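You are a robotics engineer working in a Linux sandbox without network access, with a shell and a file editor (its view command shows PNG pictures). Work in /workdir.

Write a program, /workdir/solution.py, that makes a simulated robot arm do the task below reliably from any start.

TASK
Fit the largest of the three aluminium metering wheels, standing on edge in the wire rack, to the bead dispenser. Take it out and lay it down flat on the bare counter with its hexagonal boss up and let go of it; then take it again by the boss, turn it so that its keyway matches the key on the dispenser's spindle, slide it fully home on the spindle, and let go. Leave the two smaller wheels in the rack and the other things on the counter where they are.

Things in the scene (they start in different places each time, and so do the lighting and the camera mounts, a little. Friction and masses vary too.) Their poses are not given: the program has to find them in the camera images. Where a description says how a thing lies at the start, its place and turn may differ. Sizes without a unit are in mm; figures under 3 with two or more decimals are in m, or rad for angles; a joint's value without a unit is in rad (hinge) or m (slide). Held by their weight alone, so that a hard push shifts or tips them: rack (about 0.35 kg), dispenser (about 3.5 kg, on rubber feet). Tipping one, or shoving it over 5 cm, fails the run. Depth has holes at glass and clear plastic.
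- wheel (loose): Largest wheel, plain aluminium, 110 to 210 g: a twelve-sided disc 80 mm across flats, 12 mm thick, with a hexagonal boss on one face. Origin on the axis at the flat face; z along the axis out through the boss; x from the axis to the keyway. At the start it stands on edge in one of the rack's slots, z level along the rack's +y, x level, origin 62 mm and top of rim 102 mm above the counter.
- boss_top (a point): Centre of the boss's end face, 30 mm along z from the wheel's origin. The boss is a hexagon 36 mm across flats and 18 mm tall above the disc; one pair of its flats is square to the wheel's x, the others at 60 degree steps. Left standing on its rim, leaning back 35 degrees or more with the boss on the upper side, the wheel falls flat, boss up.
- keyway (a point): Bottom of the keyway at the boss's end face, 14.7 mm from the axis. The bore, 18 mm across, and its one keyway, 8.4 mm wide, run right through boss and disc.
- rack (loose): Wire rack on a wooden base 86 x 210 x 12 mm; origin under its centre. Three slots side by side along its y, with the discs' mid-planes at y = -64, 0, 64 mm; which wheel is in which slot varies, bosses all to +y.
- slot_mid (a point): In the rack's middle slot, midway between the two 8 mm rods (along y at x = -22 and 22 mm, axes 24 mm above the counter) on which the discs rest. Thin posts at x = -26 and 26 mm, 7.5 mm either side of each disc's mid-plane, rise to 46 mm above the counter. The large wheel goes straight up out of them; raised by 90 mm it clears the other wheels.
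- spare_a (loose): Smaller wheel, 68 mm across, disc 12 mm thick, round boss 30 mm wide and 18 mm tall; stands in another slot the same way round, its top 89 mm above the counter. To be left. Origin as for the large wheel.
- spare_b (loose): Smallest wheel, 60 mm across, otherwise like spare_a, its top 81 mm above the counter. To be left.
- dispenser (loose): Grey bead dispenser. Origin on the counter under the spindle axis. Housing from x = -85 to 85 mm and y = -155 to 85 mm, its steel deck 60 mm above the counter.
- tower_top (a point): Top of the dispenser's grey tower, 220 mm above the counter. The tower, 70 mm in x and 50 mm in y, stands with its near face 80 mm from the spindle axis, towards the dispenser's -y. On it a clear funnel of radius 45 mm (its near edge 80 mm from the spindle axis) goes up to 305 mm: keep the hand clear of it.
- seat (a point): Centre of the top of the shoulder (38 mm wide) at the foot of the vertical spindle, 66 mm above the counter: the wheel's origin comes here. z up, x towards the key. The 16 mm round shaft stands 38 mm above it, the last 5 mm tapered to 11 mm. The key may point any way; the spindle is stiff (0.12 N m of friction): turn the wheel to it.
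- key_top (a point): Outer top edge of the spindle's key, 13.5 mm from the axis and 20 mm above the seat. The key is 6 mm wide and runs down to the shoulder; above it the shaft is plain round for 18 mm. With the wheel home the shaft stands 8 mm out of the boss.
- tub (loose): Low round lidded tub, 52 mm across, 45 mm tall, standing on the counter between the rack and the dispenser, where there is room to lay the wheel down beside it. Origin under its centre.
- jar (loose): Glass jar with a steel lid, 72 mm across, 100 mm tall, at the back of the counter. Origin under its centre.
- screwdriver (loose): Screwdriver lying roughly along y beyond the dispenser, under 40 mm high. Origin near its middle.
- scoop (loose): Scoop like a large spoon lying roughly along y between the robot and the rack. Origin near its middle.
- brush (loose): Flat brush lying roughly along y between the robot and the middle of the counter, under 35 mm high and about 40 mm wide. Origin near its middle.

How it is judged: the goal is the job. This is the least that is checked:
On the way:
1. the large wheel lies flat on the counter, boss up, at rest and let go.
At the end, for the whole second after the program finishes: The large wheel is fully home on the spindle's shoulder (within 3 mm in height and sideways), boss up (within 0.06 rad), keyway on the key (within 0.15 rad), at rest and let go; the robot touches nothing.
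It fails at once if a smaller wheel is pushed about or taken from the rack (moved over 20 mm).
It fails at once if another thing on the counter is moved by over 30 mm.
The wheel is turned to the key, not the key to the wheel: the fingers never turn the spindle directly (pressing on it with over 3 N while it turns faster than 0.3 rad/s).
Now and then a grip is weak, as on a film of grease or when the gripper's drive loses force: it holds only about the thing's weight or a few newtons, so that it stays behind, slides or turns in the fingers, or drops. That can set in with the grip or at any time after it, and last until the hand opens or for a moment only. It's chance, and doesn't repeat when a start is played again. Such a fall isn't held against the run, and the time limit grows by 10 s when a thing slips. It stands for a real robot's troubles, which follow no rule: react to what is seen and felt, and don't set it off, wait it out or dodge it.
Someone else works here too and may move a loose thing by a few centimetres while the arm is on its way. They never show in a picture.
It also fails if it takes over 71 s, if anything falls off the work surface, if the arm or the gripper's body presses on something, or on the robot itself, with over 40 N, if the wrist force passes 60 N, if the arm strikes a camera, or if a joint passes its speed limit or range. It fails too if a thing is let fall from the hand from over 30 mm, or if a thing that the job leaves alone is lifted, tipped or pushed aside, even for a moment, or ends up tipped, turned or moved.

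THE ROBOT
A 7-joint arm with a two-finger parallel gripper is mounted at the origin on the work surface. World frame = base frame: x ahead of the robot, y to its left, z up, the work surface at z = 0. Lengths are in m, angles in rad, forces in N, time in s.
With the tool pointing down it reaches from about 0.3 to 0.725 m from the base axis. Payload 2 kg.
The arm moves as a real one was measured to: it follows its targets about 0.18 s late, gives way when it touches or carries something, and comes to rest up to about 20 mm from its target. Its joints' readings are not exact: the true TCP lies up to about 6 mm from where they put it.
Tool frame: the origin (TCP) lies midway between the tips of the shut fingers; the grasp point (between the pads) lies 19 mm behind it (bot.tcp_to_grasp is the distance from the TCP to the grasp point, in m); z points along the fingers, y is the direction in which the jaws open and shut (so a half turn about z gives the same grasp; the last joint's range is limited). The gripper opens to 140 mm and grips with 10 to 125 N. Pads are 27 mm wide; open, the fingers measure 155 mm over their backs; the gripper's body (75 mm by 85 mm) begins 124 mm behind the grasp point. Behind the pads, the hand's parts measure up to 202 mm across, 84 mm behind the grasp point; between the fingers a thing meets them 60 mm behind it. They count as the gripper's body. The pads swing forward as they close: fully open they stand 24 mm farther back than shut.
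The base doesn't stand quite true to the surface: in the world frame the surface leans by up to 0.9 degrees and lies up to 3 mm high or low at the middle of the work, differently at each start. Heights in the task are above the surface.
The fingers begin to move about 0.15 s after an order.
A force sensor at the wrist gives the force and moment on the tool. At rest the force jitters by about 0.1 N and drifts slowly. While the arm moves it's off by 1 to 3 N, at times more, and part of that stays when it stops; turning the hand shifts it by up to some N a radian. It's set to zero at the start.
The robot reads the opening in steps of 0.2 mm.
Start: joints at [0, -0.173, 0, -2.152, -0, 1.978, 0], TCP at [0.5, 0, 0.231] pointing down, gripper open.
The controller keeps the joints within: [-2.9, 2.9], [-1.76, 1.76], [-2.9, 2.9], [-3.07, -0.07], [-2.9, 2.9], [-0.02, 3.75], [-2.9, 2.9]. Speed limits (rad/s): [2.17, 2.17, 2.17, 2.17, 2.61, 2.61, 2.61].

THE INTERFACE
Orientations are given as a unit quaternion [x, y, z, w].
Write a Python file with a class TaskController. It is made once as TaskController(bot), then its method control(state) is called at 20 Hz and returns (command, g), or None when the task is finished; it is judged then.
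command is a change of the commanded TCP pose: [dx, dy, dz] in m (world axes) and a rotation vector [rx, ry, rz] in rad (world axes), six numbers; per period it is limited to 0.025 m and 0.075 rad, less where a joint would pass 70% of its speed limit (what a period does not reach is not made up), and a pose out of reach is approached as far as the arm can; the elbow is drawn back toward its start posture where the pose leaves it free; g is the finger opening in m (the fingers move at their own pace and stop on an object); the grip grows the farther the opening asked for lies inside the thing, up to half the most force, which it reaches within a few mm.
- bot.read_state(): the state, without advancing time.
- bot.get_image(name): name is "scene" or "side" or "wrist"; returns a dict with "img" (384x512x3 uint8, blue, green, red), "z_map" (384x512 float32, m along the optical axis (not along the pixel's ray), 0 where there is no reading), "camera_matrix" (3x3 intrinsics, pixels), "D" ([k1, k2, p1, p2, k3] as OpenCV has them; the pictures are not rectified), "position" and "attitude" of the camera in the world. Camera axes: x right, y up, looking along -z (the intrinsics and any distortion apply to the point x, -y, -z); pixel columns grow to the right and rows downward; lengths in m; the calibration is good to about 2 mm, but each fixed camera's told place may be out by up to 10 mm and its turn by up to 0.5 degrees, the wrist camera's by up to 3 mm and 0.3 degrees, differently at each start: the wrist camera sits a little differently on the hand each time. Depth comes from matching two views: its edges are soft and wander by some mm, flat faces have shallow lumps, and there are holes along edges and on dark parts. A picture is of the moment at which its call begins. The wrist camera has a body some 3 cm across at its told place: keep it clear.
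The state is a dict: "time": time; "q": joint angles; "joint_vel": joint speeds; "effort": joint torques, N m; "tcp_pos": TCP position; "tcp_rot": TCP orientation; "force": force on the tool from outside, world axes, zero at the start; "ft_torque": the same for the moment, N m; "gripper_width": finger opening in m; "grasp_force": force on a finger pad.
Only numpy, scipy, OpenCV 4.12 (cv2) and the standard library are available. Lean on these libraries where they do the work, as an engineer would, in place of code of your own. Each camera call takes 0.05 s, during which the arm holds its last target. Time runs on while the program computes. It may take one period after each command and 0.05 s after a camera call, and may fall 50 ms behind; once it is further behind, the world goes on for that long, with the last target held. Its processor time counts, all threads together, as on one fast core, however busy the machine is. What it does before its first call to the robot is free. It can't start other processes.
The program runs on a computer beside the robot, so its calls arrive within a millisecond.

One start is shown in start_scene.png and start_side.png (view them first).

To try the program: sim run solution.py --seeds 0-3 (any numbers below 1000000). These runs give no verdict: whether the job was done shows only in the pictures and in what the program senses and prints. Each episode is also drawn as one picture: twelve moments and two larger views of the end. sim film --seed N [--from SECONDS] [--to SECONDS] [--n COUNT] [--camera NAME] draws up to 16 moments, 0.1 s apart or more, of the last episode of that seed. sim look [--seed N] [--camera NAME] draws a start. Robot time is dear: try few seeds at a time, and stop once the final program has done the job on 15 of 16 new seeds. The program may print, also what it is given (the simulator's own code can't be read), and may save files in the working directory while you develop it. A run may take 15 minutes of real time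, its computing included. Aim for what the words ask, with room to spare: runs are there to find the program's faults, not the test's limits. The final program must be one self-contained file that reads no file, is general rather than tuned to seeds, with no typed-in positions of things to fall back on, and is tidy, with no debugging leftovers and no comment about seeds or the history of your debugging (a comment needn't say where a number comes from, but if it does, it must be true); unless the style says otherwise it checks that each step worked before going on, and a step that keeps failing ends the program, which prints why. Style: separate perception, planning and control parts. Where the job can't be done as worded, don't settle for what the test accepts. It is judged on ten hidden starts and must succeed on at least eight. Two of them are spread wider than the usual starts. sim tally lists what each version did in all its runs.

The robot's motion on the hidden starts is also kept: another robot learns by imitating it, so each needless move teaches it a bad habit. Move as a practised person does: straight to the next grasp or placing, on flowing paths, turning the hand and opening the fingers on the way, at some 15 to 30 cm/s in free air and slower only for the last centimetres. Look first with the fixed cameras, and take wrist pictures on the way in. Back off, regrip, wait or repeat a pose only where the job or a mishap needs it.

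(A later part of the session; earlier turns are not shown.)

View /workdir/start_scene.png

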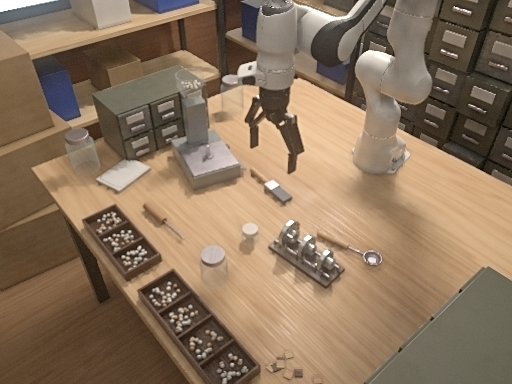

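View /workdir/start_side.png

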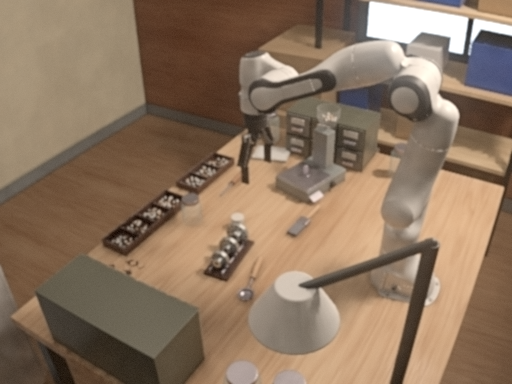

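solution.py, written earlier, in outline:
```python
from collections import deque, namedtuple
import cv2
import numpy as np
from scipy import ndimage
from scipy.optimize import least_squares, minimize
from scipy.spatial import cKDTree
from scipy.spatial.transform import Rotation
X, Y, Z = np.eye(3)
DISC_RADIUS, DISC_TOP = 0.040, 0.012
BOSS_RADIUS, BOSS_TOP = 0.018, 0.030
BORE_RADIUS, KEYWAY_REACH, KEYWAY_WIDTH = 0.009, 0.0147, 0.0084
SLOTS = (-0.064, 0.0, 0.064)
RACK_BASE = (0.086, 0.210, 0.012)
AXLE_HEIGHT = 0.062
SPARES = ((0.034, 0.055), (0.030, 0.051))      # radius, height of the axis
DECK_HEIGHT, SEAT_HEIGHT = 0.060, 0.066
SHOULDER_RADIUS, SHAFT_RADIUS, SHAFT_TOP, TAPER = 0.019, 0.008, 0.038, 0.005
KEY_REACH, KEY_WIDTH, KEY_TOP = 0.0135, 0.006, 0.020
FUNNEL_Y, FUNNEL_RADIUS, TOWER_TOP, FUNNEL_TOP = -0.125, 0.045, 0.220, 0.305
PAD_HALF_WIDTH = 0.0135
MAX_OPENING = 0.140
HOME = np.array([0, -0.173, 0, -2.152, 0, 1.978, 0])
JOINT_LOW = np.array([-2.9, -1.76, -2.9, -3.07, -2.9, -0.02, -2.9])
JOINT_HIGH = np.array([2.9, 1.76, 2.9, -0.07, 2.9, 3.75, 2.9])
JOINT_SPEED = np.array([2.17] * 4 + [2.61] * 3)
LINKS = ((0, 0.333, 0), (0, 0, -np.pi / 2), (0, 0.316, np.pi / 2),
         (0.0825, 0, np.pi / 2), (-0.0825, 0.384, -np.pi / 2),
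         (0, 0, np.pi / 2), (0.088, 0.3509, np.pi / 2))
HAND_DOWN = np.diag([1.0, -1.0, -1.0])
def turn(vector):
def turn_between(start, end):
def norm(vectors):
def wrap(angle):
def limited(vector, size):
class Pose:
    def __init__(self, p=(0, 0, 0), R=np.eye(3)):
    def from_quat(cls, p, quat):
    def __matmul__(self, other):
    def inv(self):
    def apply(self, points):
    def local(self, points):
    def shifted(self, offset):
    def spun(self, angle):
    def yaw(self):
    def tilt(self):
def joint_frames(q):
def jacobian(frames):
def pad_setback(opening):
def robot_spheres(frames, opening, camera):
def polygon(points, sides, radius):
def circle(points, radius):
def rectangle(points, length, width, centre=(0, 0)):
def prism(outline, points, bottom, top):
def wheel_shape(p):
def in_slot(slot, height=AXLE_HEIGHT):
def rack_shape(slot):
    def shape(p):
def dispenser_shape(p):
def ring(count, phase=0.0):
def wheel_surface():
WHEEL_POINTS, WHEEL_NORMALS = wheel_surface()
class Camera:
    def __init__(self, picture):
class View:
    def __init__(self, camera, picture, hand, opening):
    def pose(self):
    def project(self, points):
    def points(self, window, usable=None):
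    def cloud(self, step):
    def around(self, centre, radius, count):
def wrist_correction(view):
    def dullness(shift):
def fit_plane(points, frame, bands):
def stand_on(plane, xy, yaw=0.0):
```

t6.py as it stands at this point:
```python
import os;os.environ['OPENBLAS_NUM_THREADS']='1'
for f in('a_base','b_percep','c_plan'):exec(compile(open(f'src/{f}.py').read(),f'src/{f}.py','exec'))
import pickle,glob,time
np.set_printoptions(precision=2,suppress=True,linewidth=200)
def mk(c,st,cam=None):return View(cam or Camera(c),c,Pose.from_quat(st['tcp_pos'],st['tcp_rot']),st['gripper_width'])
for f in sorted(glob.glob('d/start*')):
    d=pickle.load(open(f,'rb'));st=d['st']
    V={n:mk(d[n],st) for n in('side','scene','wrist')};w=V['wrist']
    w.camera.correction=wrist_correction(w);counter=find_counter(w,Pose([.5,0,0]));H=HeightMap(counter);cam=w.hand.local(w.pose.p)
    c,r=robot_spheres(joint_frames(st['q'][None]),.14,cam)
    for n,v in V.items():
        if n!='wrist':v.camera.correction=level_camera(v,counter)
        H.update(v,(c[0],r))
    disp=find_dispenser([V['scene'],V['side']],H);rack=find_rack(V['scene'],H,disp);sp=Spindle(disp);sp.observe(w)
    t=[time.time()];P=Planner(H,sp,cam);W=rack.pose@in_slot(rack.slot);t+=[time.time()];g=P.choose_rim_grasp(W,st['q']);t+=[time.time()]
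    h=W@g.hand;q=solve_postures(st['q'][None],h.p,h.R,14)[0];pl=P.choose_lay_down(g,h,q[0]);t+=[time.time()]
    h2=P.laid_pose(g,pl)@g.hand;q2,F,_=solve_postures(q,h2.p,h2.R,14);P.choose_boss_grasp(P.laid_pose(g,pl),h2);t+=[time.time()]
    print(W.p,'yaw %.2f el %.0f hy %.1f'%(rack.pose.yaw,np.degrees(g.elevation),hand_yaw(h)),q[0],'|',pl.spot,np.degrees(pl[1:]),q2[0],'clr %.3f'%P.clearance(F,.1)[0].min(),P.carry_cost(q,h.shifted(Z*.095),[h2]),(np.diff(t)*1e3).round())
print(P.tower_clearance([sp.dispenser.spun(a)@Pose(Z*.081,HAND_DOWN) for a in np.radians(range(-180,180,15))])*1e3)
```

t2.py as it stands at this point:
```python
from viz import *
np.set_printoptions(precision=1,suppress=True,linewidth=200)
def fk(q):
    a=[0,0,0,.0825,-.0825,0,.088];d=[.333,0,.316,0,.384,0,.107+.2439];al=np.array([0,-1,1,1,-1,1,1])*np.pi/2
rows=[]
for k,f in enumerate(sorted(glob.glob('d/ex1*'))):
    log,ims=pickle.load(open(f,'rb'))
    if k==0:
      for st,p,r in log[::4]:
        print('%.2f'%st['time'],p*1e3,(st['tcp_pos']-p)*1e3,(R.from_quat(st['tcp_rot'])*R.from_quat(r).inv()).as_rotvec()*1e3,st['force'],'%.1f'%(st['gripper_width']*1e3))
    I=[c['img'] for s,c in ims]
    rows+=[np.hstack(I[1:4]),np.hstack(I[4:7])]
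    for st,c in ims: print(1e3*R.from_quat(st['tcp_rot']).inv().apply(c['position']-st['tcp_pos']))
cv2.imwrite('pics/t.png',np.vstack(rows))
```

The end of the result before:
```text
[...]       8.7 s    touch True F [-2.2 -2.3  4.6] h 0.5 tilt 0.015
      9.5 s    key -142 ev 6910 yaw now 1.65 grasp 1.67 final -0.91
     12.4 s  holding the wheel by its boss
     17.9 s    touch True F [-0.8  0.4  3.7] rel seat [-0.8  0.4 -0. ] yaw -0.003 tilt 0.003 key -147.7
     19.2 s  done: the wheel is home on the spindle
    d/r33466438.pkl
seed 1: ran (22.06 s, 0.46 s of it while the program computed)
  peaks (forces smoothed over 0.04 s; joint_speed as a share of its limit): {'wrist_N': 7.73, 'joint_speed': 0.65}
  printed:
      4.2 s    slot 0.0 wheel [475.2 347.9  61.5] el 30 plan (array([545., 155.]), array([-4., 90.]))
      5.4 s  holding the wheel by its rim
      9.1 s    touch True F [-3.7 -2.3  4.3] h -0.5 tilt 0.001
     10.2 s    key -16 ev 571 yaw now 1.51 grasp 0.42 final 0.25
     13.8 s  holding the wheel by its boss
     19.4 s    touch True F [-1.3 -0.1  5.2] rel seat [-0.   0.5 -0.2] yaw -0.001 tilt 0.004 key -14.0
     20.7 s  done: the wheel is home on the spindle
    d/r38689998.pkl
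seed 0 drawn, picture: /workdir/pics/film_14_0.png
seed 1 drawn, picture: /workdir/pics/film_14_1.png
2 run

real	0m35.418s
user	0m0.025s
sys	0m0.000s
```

View /workdir/pics/film_14_0.png

```bash
cd /workdir; cat > lg.py <<'E'
import os,sys,pickle;os.environ['OPENBLAS_NUM_THREADS']='1'
from solution import *
np.set_printoptions(precision=1,suppress=True,linewidth=200)
_c={}
def view(p):
    pic=dict(camera_matrix=p['K'],D=p['D'],z_map=p['depth'],img=p['img'],position=[0,0,0],attitude=[0,0,0,1])
    if p['name'] not in _c:_c[p['name']]=Camera(pic)
    v=View(_c[p['name']],pic,Pose(*p['hand']),p['opening']);v.told=Pose(*p['pose']);return v
def load(n):return pickle.load(open(n if '/' in n else f'd/r{n}.pkl','rb'))
if __name__=='__main__':
    log,pics=load(sys.argv[1]);a,b,k=float(sys.argv[2]),float(sys.argv[3]),int(sys.argv[4])
    for i in range(1,len(log),k):
        st,ph,ref,exp,trim,op=log[i];s0=log[i-1][0];h=Pose.from_quat(st['tcp_pos'],st['tcp_rot'])
        if a<=st['time']<=b:print('%.2f'%st['time'],(h.p*1e3).round(),'y%.2f t%.2f v%.0f'%(hand_yaw(h),np.pi-h.tilt,norm(h.p-s0['tcp_pos'])/(st['time']-s0['time'])*1e3),(h.p-exp)*1e3,'F',st['force'],'w%.1f g%.0f'%(st['gripper_width']*1e3,st['grasp_force']),ph[-22:])
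    P=[p for p in pics if a<=p['t']<=b and p['name']=='wrist'];P=[P[i] for i in np.unique(np.linspace(0,len(P)-1,16).astype(int))];I=[]
    for p in P:
        im=p['img'].copy()
        if p['wheel']:
            for u in view(p).project(Pose(*p['wheel']).apply(ring(12,np.pi/12)*.0414+Z*.012))[0]:cv2.circle(im,tuple(np.clip(u,-9,999).astype(int).tolist()),2,(0,255,0),-1)
        cv2.putText(im,'%.1f %s'%(p['t'],p['phase'][:16]),(5,25),0,.8,(255,0,0),2);I.append(cv2.resize(im,(384,288),interpolation=cv2.INTER_AREA))
    I+=[I[0]*0]*(-len(I)%4);cv2.imwrite('pics/t.png',np.vstack([np.hstack(I[i:i+4]) for i in range(0,len(I),4)]))
E
python3 lg.py 33466438 0 30 3
```

View /workdir/pics/t.png

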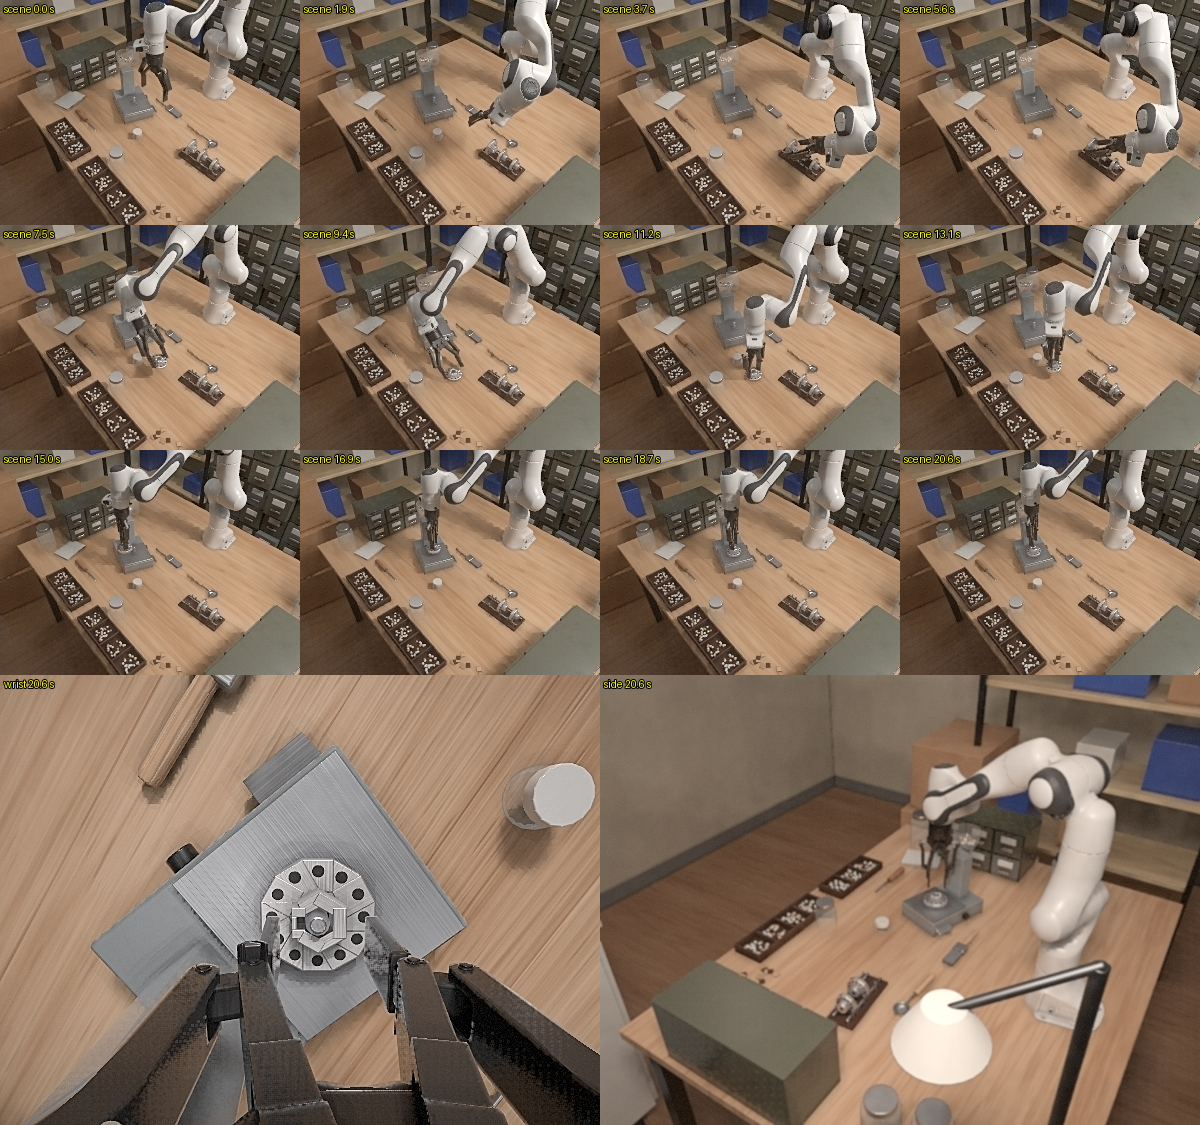

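```text
0.57 [499.   0. 230.] y0.00 t0.00 v0 [0. 0. 0.] F [-0.1 -0.4 -0.1] w140.0 g0 by_rim/reach_for_wheel
0.77 [498.   1. 227.] y0.03 t0.02 v37 [-1.3 -1.5 -1.7] F [-2.  -2.1  1.2] w117.6 g0 by_rim/reach_for_wheel
0.97 [494.  20. 219.] y0.15 t0.09 v131 [-3.1 -3.  -1.5] F [-1.9 -0.9 -1.4] w101.9 g0 by_rim/reach_for_wheel
1.12 [493.  39. 213.] y0.26 t0.14 v124 [-2.4 -6.7  0.8] F [-1.3 -0.2  0.2] w101.9 g0 by_rim/reach_for_wheel
1.32 [489.  71. 201.] y0.48 t0.26 v206 [-3.  -4.7  0.8] F [-2.3  1.1 -1.3] w101.9 g0 by_rim/reach_for_wheel
1.47 [487.  93. 191.] y0.65 t0.34 v150 [ -2.1 -13.1   3.3] F [-0.1 -0.8 -0.5] w101.9 g0 by_rim/reach_for_wheel
1.67 [485. 124. 178.] y0.86 t0.44 v155 [-2.3 -4.7 -0.6] F [ 0.3 -0.9 -0.2] w101.9 g0 by_rim/reach_for_wheel
1.87 [483. 153. 167.] y1.10 t0.55 v167 [-1.3 -6.5  0.7] F [ 0.  -0.1 -0.2] w101.9 g0 by_rim/reach_for_wheel
2.02 [481. 175. 158.] y1.25 t0.61 v146 [-1.4 -6.3  0.3] F [-0.7 -1.1  0.3] w101.9 g0 by_rim/reach_for_wheel
2.22 [479. 207. 145.] y1.46 t0.70 v183 [-0.8 -5.1 -0.3] F [-3.2 -1.1 -0.2] w101.9 g0 by_rim/reach_for_wheel
2.37 [475. 228. 137.] y1.58 t0.75 v146 [-1.5 -8.  -0.7] F [-2.6  0.2 -1.6] w101.9 g0 by_rim/reach_for_wheel
2.57 [474. 244. 131.] y1.65 t0.77 v48 [-2.1  1.5 -4.8] F [-1.2 -0.2  0.2] w101.9 g0 by_rim/reach_for_wheel
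2.77 [479. 247. 123.] y1.67 t0.77 v62 [ 3.3  3.4 -3.3] F [-0.3  0.8 -1.1] w101.9 g0 by_rim/reach_for_wheel
2.92 [483. 243. 113.] y1.66 t0.77 v84 [ 7.5 -0.3  1.4] F [ 0.3 -1.   0.1] w101.9 g0 by_rim/reach_for_wheel
3.12 [482. 242.  94.] y1.67 t0.78 v100 [ 6.8 -1.   1.9] F [-0.6 -1.2 -0.7] w101.9 g0 by_rim/reach_for_wheel
3.27 [476. 247.  76.] y1.67 t0.77 v149 [1.1 3.2 3.9] F [-1.2 -0.4  0.7] w101.9 g0 by_rim/reach_for_wheel
3.47 [475. 245.  57.] y1.66 t0.76 v68 [ 0.4  1.1 -1.6] F [-1.7 -0.6 -0.6] w101.9 g0 by_rim/reach_for_wheel
3.62 [477. 241.  53.] y1.65 t0.77 v24 [ 2.6 -2.2  0.6] F [-1.2 -1.5 -1.3] w101.9 g0 by_rim/reach_for_wheel
3.77 [472. 244.  50.] y1.65 t0.77 v37 [-1.8  0.4 -2.4] F [-1.2 -0.7 -0.7] w101.9 g0 lay_down
4.02 [474. 243.  52.] y1.65 t0.78 v25 [ 0.1 -0.5  0.1] F [-2.2 -0.8  0.4] w76.3 g65 lay_down/close_on/wait
4.17 [474. 243.  52.] y1.64 t0.77 v1 [-0.2  0.1 -0.2] F [-2.1 -1.4  2.1] w76.3 g65 lay_down/close_on/wait
4.32 [475. 242.  53.] y1.64 t0.77 v13 [ 1.  -1.3  0.6] F [-1.2  0.1 -2.1] w76.3 g65 lay_down/close_on/wait
4.47 [475. 243.  53.] y1.65 t0.78 v13 [ 1.  -0.5  0.4] F [-1.9 -0.5 -1.2] w76.3 g65 lay_down/close_on/wait
4.62 [474. 244.  52.] y1.65 t0.78 v1 [-0.1  0.7 -0.2] F [-1.5 -1.5  2.5] w76.3 g66 lay_down/close_on/wait
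4.77 [474. 243.  52.] y1.64 t0.76 v9 [-0.  -0.1 -0.1] F [-2.2 -1.2  0. ] w76.3 g65 lay_down/close_on/wait
4.92 [475. 242.  53.] y1.64 t0.77 v2 [ 0.9 -1.5  0.5] F [-0.9 -0.8 -1.6] w76.3 g65 lay_down/close_on/wait
5.07 [474. 243.  52.] y1.65 t0.78 v14 [ 0.2  0.  -0.1] F [-1.9 -1.9  0.4] w76.3 g65 lay_down/close_on/wait
5.27 [474. 244.  52.] y1.65 t0.77 v2 [-0.   0.8 -0.1] F [-0.7 -1.6  1.3] w76.3 g65 lay_down
5.42 [475. 243.  53.] y1.65 t0.77 v12 [ 0.6 -0.1 -0.9] F [-1.3 -0.8 -2.8] w76.3 g65 lay_down
5.57 [475. 244.  59.] y1.65 t0.77 v64 [ 1.4  0.6 -5.6] F [-1.9 -1.7 -2.7] w76.3 g65 lay_down
5.77 [474. 246.  85.] y1.65 t0.77 v154 [ -0.4   3.1 -12.3] F [-0.6 -1.3 -2.6] w76.3 g65 lay_down
5.92 [475. 247. 110.] y1.65 t0.75 v165 [  0.7   4.5 -16. ] F [-0.1  0.1 -1.6] w76.3 g65 lay_down
6.07 [483. 247. 128.] y1.65 t0.68 v111 [  1.8  12.2 -15. ] F [-1.7  1.7 -0.5] w76.3 g65 lay_down
6.27 [496. 233. 136.] y1.65 t0.55 v97 [ 4.2  9.3 -2.9] F [-3.6 -0.9 -0.9] w76.3 g65 lay_down
6.42 [507. 223. 128.] y1.65 t0.39 v138 [ 5.  11.2 -5.9] F [-3.6  1.1 -2.9] w76.3 g65 lay_down
6.62 [521. 195. 121.] y1.64 t0.18 v152 [ 4.9 -0.  -5.8] F [-0.9 -1.3 -1.8] w76.3 g65 lay_down
6.77 [525. 184. 118.] y1.64 t0.06 v32 [-1.4  0.1 -2.8] F [-1.8 -1.  -1.8] w76.3 g65 lay_down
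6.92 [530. 180. 114.] y1.65 t0.11 v75 [-7.5  8.3 -2.4] F [-3.   0.6 -0.6] w76.3 g65 lay_down
7.12 [545. 156. 109.] y1.64 t0.29 v190 [-6.8  0.6 -0.4] F [-1.7 -1.2 -0.2] w76.3 g65 lay_down
7.27 [550. 144. 102.] y1.64 t0.40 v54 [-12.1   0.2  -1.8] F [-2.7  0.6 -1.7] w76.3 g65 lay_down
7.42 [557. 137.  99.] y1.65 t0.55 v86 [-16.    5.6   0.1] F [-3.1  0.5 -0.3] w76.3 g65 lay_down
7.57 [570. 122.  90.] y1.65 t0.68 v184 [-10.7  -0.3  -2. ] F [-0.1 -1.5 -2.4] w76.3 g65 lay_down
7.72 [579. 109.  71.] y1.64 t0.74 v152 [-4.5 -9.9 -7.5] F [-1.7 -1.4 -2.3] w76.3 g65 lay_down
7.87 [583. 111.  52.] y1.65 t0.77 v127 [-1.1 -8.2 -6.5] F [-0.6 -1.3 -1.1] w76.3 g65 ouch/lower_until_touch
8.02 [583. 117.  35.] y1.65 t0.76 v114 [-0.9 -1.8 -3.1] F [-1.7 -1.2 -2.2] w76.3 g65 ouch/lower_until_touch
8.17 [582. 121.  22.] y1.65 t0.76 v73 [-1.4  1.8 -1.5] F [-1.7 -0.7 -1.8] w76.3 g65 ouch/lower_until_touch
8.32 [580. 122.  16.] y1.65 t0.78 v40 [-3.9  3.  -1.8] F [-1.7 -0.8 -1.4] w76.3 g65 ouch/lower_until_touch
8.47 [582. 119.  10.] y1.65 t0.78 v57 [-1.7 -0.4 -3. ] F [-4.7 -1.9  8.6] w76.3 g66 ouch/lower_until_touch
8.62 [585. 119.  10.] y1.64 t0.78 v19 [1.2 0.2 1.9] F [-2.3 -2.6  1.9] w76.3 g66 ouch/lower_until_touch
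8.77 [586. 121.  10.] y1.64 t0.79 v12 [0.3 0.5 0. ] F [-1.8 -2.3  4.7] w76.3 g66 lay_down/open_to/wait
8.92 [585. 120.   9.] y1.64 t0.78 v34 [-0.8  0.1 -1. ] F [-2.2 -1.1  0.7] w86.2 g0 lay_down/open_to/wait
9.07 [585. 121.   7.] y1.65 t0.77 v37 [-1.1  0.7 -3.5] F [-1.4 -1.4 -0. ] w101.9 g0 lay_down
9.27 [585. 123.  13.] y1.64 t0.78 v36 [-0.8  2.5 -0. ] F [-0.5 -0.7 -0.1] w101.9 g0 y_boss/reach_for_wheel
9.42 [583. 115.  18.] y1.65 t0.75 v65 [-1.8 -5.  -7.3] F [-1.7 -1.9 -0.2] w101.9 g0 y_boss/reach_for_wheel
9.62 [588. 112.  30.] y1.65 t0.64 v102 [  2.9  -5.8 -12.6] F [ 0.9 -1.1  0.5] w101.9 g0 y_boss/reach_for_wheel
9.77 [588. 112.  42.] y1.66 t0.50 v81 [  2.3  -1.1 -11.5] F [-1.4 -0.8  0. ] w101.9 g0 y_boss/reach_for_wheel
9.97 [587. 116.  60.] y1.66 t0.29 v84 [ 0.4  7.7 -1.5] F [-3.5  0.8 -0.8] w101.9 g0 y_boss/reach_for_wheel
10.17 [584. 110.  69.] y1.66 t0.10 v41 [-3.   7.3 -1.5] F [-2.1  1.8 -0. ] w67.1 g0 y_boss/reach_for_wheel
10.32 [585. 111.  71.] y1.66 t0.03 v25 [-3.2  8.2 -1.7] F [-1.6 -0.7  0.4] w60.0 g0 y_boss/reach_for_wheel
10.52 [587. 106.  68.] y1.65 t0.01 v30 [-1.4  2.6 -1.1] F [-1.5 -0.2  0.3] w60.0 g0 y_boss/reach_for_wheel
10.67 [588. 106.  60.] y1.66 t0.01 v72 [-0.2  2.4  6.9] F [-0.2 -1.5  1.8] w60.0 g0 y_boss/reach_for_wheel
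10.87 [589. 104.  42.] y1.66 t0.01 v94 [-0.2  0.3  3.8] F [-2.4 -1.3  0.2] w60.0 g0 y_boss/reach_for_wheel
11.02 [588. 104.  27.] y1.64 t0.01 v90 [-0.7  0.2  2.6] F [-0.8 -1.3 -0.3] w60.0 g0 y_boss/reach_for_wheel
11.17 [588. 104.  18.] y1.64 t0.01 v43 [-0.8  0.1 -0.4] F [-2.4 -0.6 -1. ] w60.0 g0 _by_boss/close_on/wait
11.32 [588. 104.  16.] y1.64 t0.01 v3 [-0.5  0.1 -2.2] F [-2.  -1.2 -0.3] w60.0 g0 _by_boss/close_on/wait
11.47 [589. 105.  18.] y1.64 t0.01 v27 [-0.3  0.2  0.1] F [-1.8 -1.4 -1.9] w32.7 g64 _by_boss/close_on/wait
11.62 [588. 104.  18.] y1.64 t0.01 v10 [-0.9  0.1 -0.1] F [-1.7 -0.9 -1.8] w32.7 g64 _by_boss/close_on/wait
11.77 [588. 104.  18.] y1.64 t0.01 v0 [-1.2  0.  -0.4] F [-1.2 -0.8 -1. ] w32.7 g64 _by_boss/close_on/wait
11.92 [588. 104.  18.] y1.64 t0.01 v0 [-1.2  0.  -0.4] F [-1.1 -0.8 -0.8] w32.7 g64 _by_boss/close_on/wait
12.07 [588. 104.  18.] y1.64 t0.01 v0 [-1.2  0.  -0.4] F [-1.  -0.9 -0.7] w32.7 g64 _by_boss/close_on/wait
12.22 [588. 104.  18.] y1.64 t0.01 v0 [-1.2  0.  -0.4] F [-1.6 -0.4 -0.5] w32.7 g64 _by_boss/close_on/wait
12.37 [588. 104.  18.] y1.64 t0.01 v0 [-1.2  0.  -0.4] F [-1.3 -0.6 -0.3] w32.7 g64 carry_to_spindle
12.52 [588. 104.  18.] y1.64 t0.01 v0 [-1.1  0.  -0.3] F [-1.4 -0.6 -0.8] w32.7 g64 carry_to_spindle
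12.67 [587. 104.  20.] y1.64 t0.01 v27 [-1.7 -0.1 -1.8] F [-2.2 -1.1 -3.3] w32.7 g64 carry_to_spindle
12.82 [588. 103.  32.] y1.64 t0.00 v116 [-0.6 -1.1 -6.9] F [-1.9 -1.3 -3.6] w32.7 g64 carry_to_spindle
13.02 [590. 104.  65.] y1.63 t0.01 v172 [  1.7  -0.2 -12.3] F [ 0.3 -1.8 -2. ] w32.7 g64 carry_to_spindle
13.17 [587.  99.  88.] y1.57 t0.01 v157 [  0.9   5.7 -13.2] F [-2.   0.4 -0.1] w32.7 g64 carry_to_spindle
13.37 [584.  75. 106.] y1.44 t0.01 v138 [ 1.5  5.5 -0.4] F [-1.3  0.9 -2.1] w32.7 g64 carry_to_spindle
13.57 [579.  41. 108.] y1.22 t0.01 v193 [ 2.5  5.5 -2.7] F [-2.   0.  -2.4] w32.7 g64 carry_to_spindle
13.72 [575.  15. 109.] y1.06 t0.01 v166 [ 2.3  6.  -5.5] F [-2.1  1.8 -2.8] w32.7 g64 carry_to_spindle
13.92 [568. -22. 114.] y0.82 t0.01 v184 [ 1.1  3.9 -4.8] F [-2.5 -2.2 -2.2] w32.7 g64 carry_to_spindle
14.07 [564. -46. 119.] y0.65 t0.01 v177 [ 2.1 14.1 -4.7] F [-0.3  2.5  0. ] w32.7 g64 carry_to_spindle
14.27 [558. -81. 124.] y0.43 t0.01 v159 [ 0.1  4.9 -3.3] F [-0.8 -1.4 -2.4] w32.7 g64 carry_to_spindle
14.47 [ 550. -116.  128.] y0.18 t0.02 v189 [-1.4  5.  -4.5] F [ 0.2 -0.3 -0.7] w32.7 g64 carry_to_spindle
14.67 [ 545. -149.  134.] y-0.03 t0.01 v168 [-1.4  7.  -3.2] F [-0.7 -0.6 -1.1] w32.7 g64 carry_to_spindle
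14.87 [ 543. -177.  138.] y-0.19 t0.01 v111 [-0.3  8.4 -2.6] F [-0.8 -1.5 -3.2] w32.7 g64 slide_home
15.07 [ 542. -187.  137.] y-0.28 t0.01 v25 [-1.2 -0.2 -3.3] F [-0.2 -0.3 -1.2] w32.7 g64 slide_home
15.22 [ 539. -188.  137.] y-0.35 t0.00 v27 [-0.6 -1.  -3.4] F [ 1.  -0.1 -2. ] w32.7 g64 slide_home
15.37 [ 532. -187.  135.] y-0.45 t0.00 v58 [ 3.1 -0.5 -3.7] F [ 1.2 -0.8 -2.2] w32.7 g64 slide_home
15.52 [ 521. -186.  134.] y-0.59 t0.00 v85 [ 5.7 -0.5 -3.6] F [-0.6 -0.3 -1.7] w32.7 g64 slide_home
15.67 [ 506. -186.  133.] y-0.76 t0.00 v99 [ 5.1 -1.2 -3.4] F [ 2.4 -0.4 -2.6] w32.7 g64 slide_home
15.82 [ 494. -185.  133.] y-0.89 t0.01 v74 [ 4.4 -1.  -2.7] F [ 0.5 -0.2 -1.5] w32.7 g64 slide_home
15.97 [ 486. -185.  130.] y-0.97 t0.01 v45 [ 1.6 -1.1 -1.6] F [ 0.4  0.  -2.2] w32.7 g64 slide_home
16.12 [ 483. -184.  126.] y-1.01 t0.01 v31 [-1.2 -0.1 -1.1] F [ 0.8 -0.6 -1.7] w32.7 g64 ouch/lower_until_touch
16.27 [ 483. -182.  123.] y-1.02 t0.01 v24 [-0.7  1.9 -1.5] F [ 0.7 -0.9 -1.5] w32.7 g64 ouch/lower_until_touch
16.42 [ 484. -183.  120.] y-1.01 t0.01 v28 [ 0.3  1.  -2.5] F [ 0.2 -1.1 -1.5] w32.7 g64 ouch/lower_until_touch
16.57 [ 484. -185.  116.] y-1.01 t0.00 v29 [-0.4 -1.6 -2.2] F [ 0.6 -0.4 -1.8] w32.7 g64 ouch/lower_until_touch
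16.72 [ 484. -184.  113.] y-1.01 t0.01 v32 [-0.2 -0.7 -1.4] F [ 0.2  0.4 -1.8] w32.7 g64 ouch/lower_until_touch
16.87 [ 485. -183.  109.] y-1.01 t0.01 v28 [ 1.1  0.5 -0.8] F [ 1.2 -0.7 -1.5] w32.7 g64 ouch/lower_until_touch
17.02 [ 484. -184.  104.] y-1.01 t0.01 v35 [-0.  -0.  -1.2] F [ 0.5 -0.7 -1.4] w32.7 g64 ouch/lower_until_touch
17.17 [ 484. -184.   99.] y-1.01 t0.00 v31 [-0.6 -0.6 -1.5] F [ 0.3 -0.5 -1.2] w32.7 g64 ouch/lower_until_touch
17.32 [ 484. -183.   95.] y-1.01 t0.01 v29 [ 0.1  0.7 -1.4] F [ 0.5 -1.3 -1.7] w32.7 g64 ouch/lower_until_touch
17.47 [ 485. -183.   90.] y-1.01 t0.01 v29 [ 0.2  0.4 -1. ] F [ 0.8 -1.1 -2.1] w32.7 g64 ouch/lower_until_touch
17.62 [ 484. -184.   86.] y-1.01 t0.01 v31 [-0.4 -0.1 -1.1] F [ 0.6  0.  -2.4] w32.7 g64 ouch/lower_until_touch
17.77 [ 484. -184.   81.] y-1.01 t0.01 v30 [-0.4  0.1 -1.1] F [-3.2  1.  10.3] w32.7 g65 ouch/lower_until_touch
17.92 [ 485. -184.   81.] y-1.01 t0.01 v1 [0. 0. 0.] F [-0.8  0.4  3.7] w32.7 g64 n_spindle/open_to/wait
18.07 [ 485. -184.   81.] y-1.01 t0.01 v3 [ 0.1 -0.2  0.1] F [-0.5  1.   1.8] w32.7 g64 n_spindle/open_to/wait
18.22 [ 485. -184.   81.] y-1.01 t0.01 v3 [-0.1 -0.6  0. ] F [ 0.5 -0.6  0.1] w47.9 g0 t_go_on_spindle/follow
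18.37 [ 484. -184.   82.] y-1.01 t0.01 v19 [-0.9 -0.   0.4] F [ 0.5 -0.9 -0.1] w47.9 g0 t_go_on_spindle/follow
18.52 [ 485. -183.   90.] y-1.01 t0.01 v69 [-0.2  1.   0. ] F [-0.  -0.5 -0.9] w47.9 g0 t_go_on_spindle/follow
18.67 [ 486. -183.  104.] y-1.01 t0.01 v103 [ 0.9  1.  -3.3] F [ 0.6 -0.9 -1.4] w47.9 g0 t_go_on_spindle/follow
18.82 [ 486. -184.  119.] y-1.01 t0.01 v97 [ 0.9  0.1 -4.6] F [0.4 1.4 0.3] w47.9 g0 t_go_on_spindle/follow
18.97 [ 485. -183.  130.] y-1.01 t0.01 v56 [ 0.5  0.5 -1. ] F [ 0.5 -0.4 -0.2] w47.9 g0 let_go_on_spindle/wait
```

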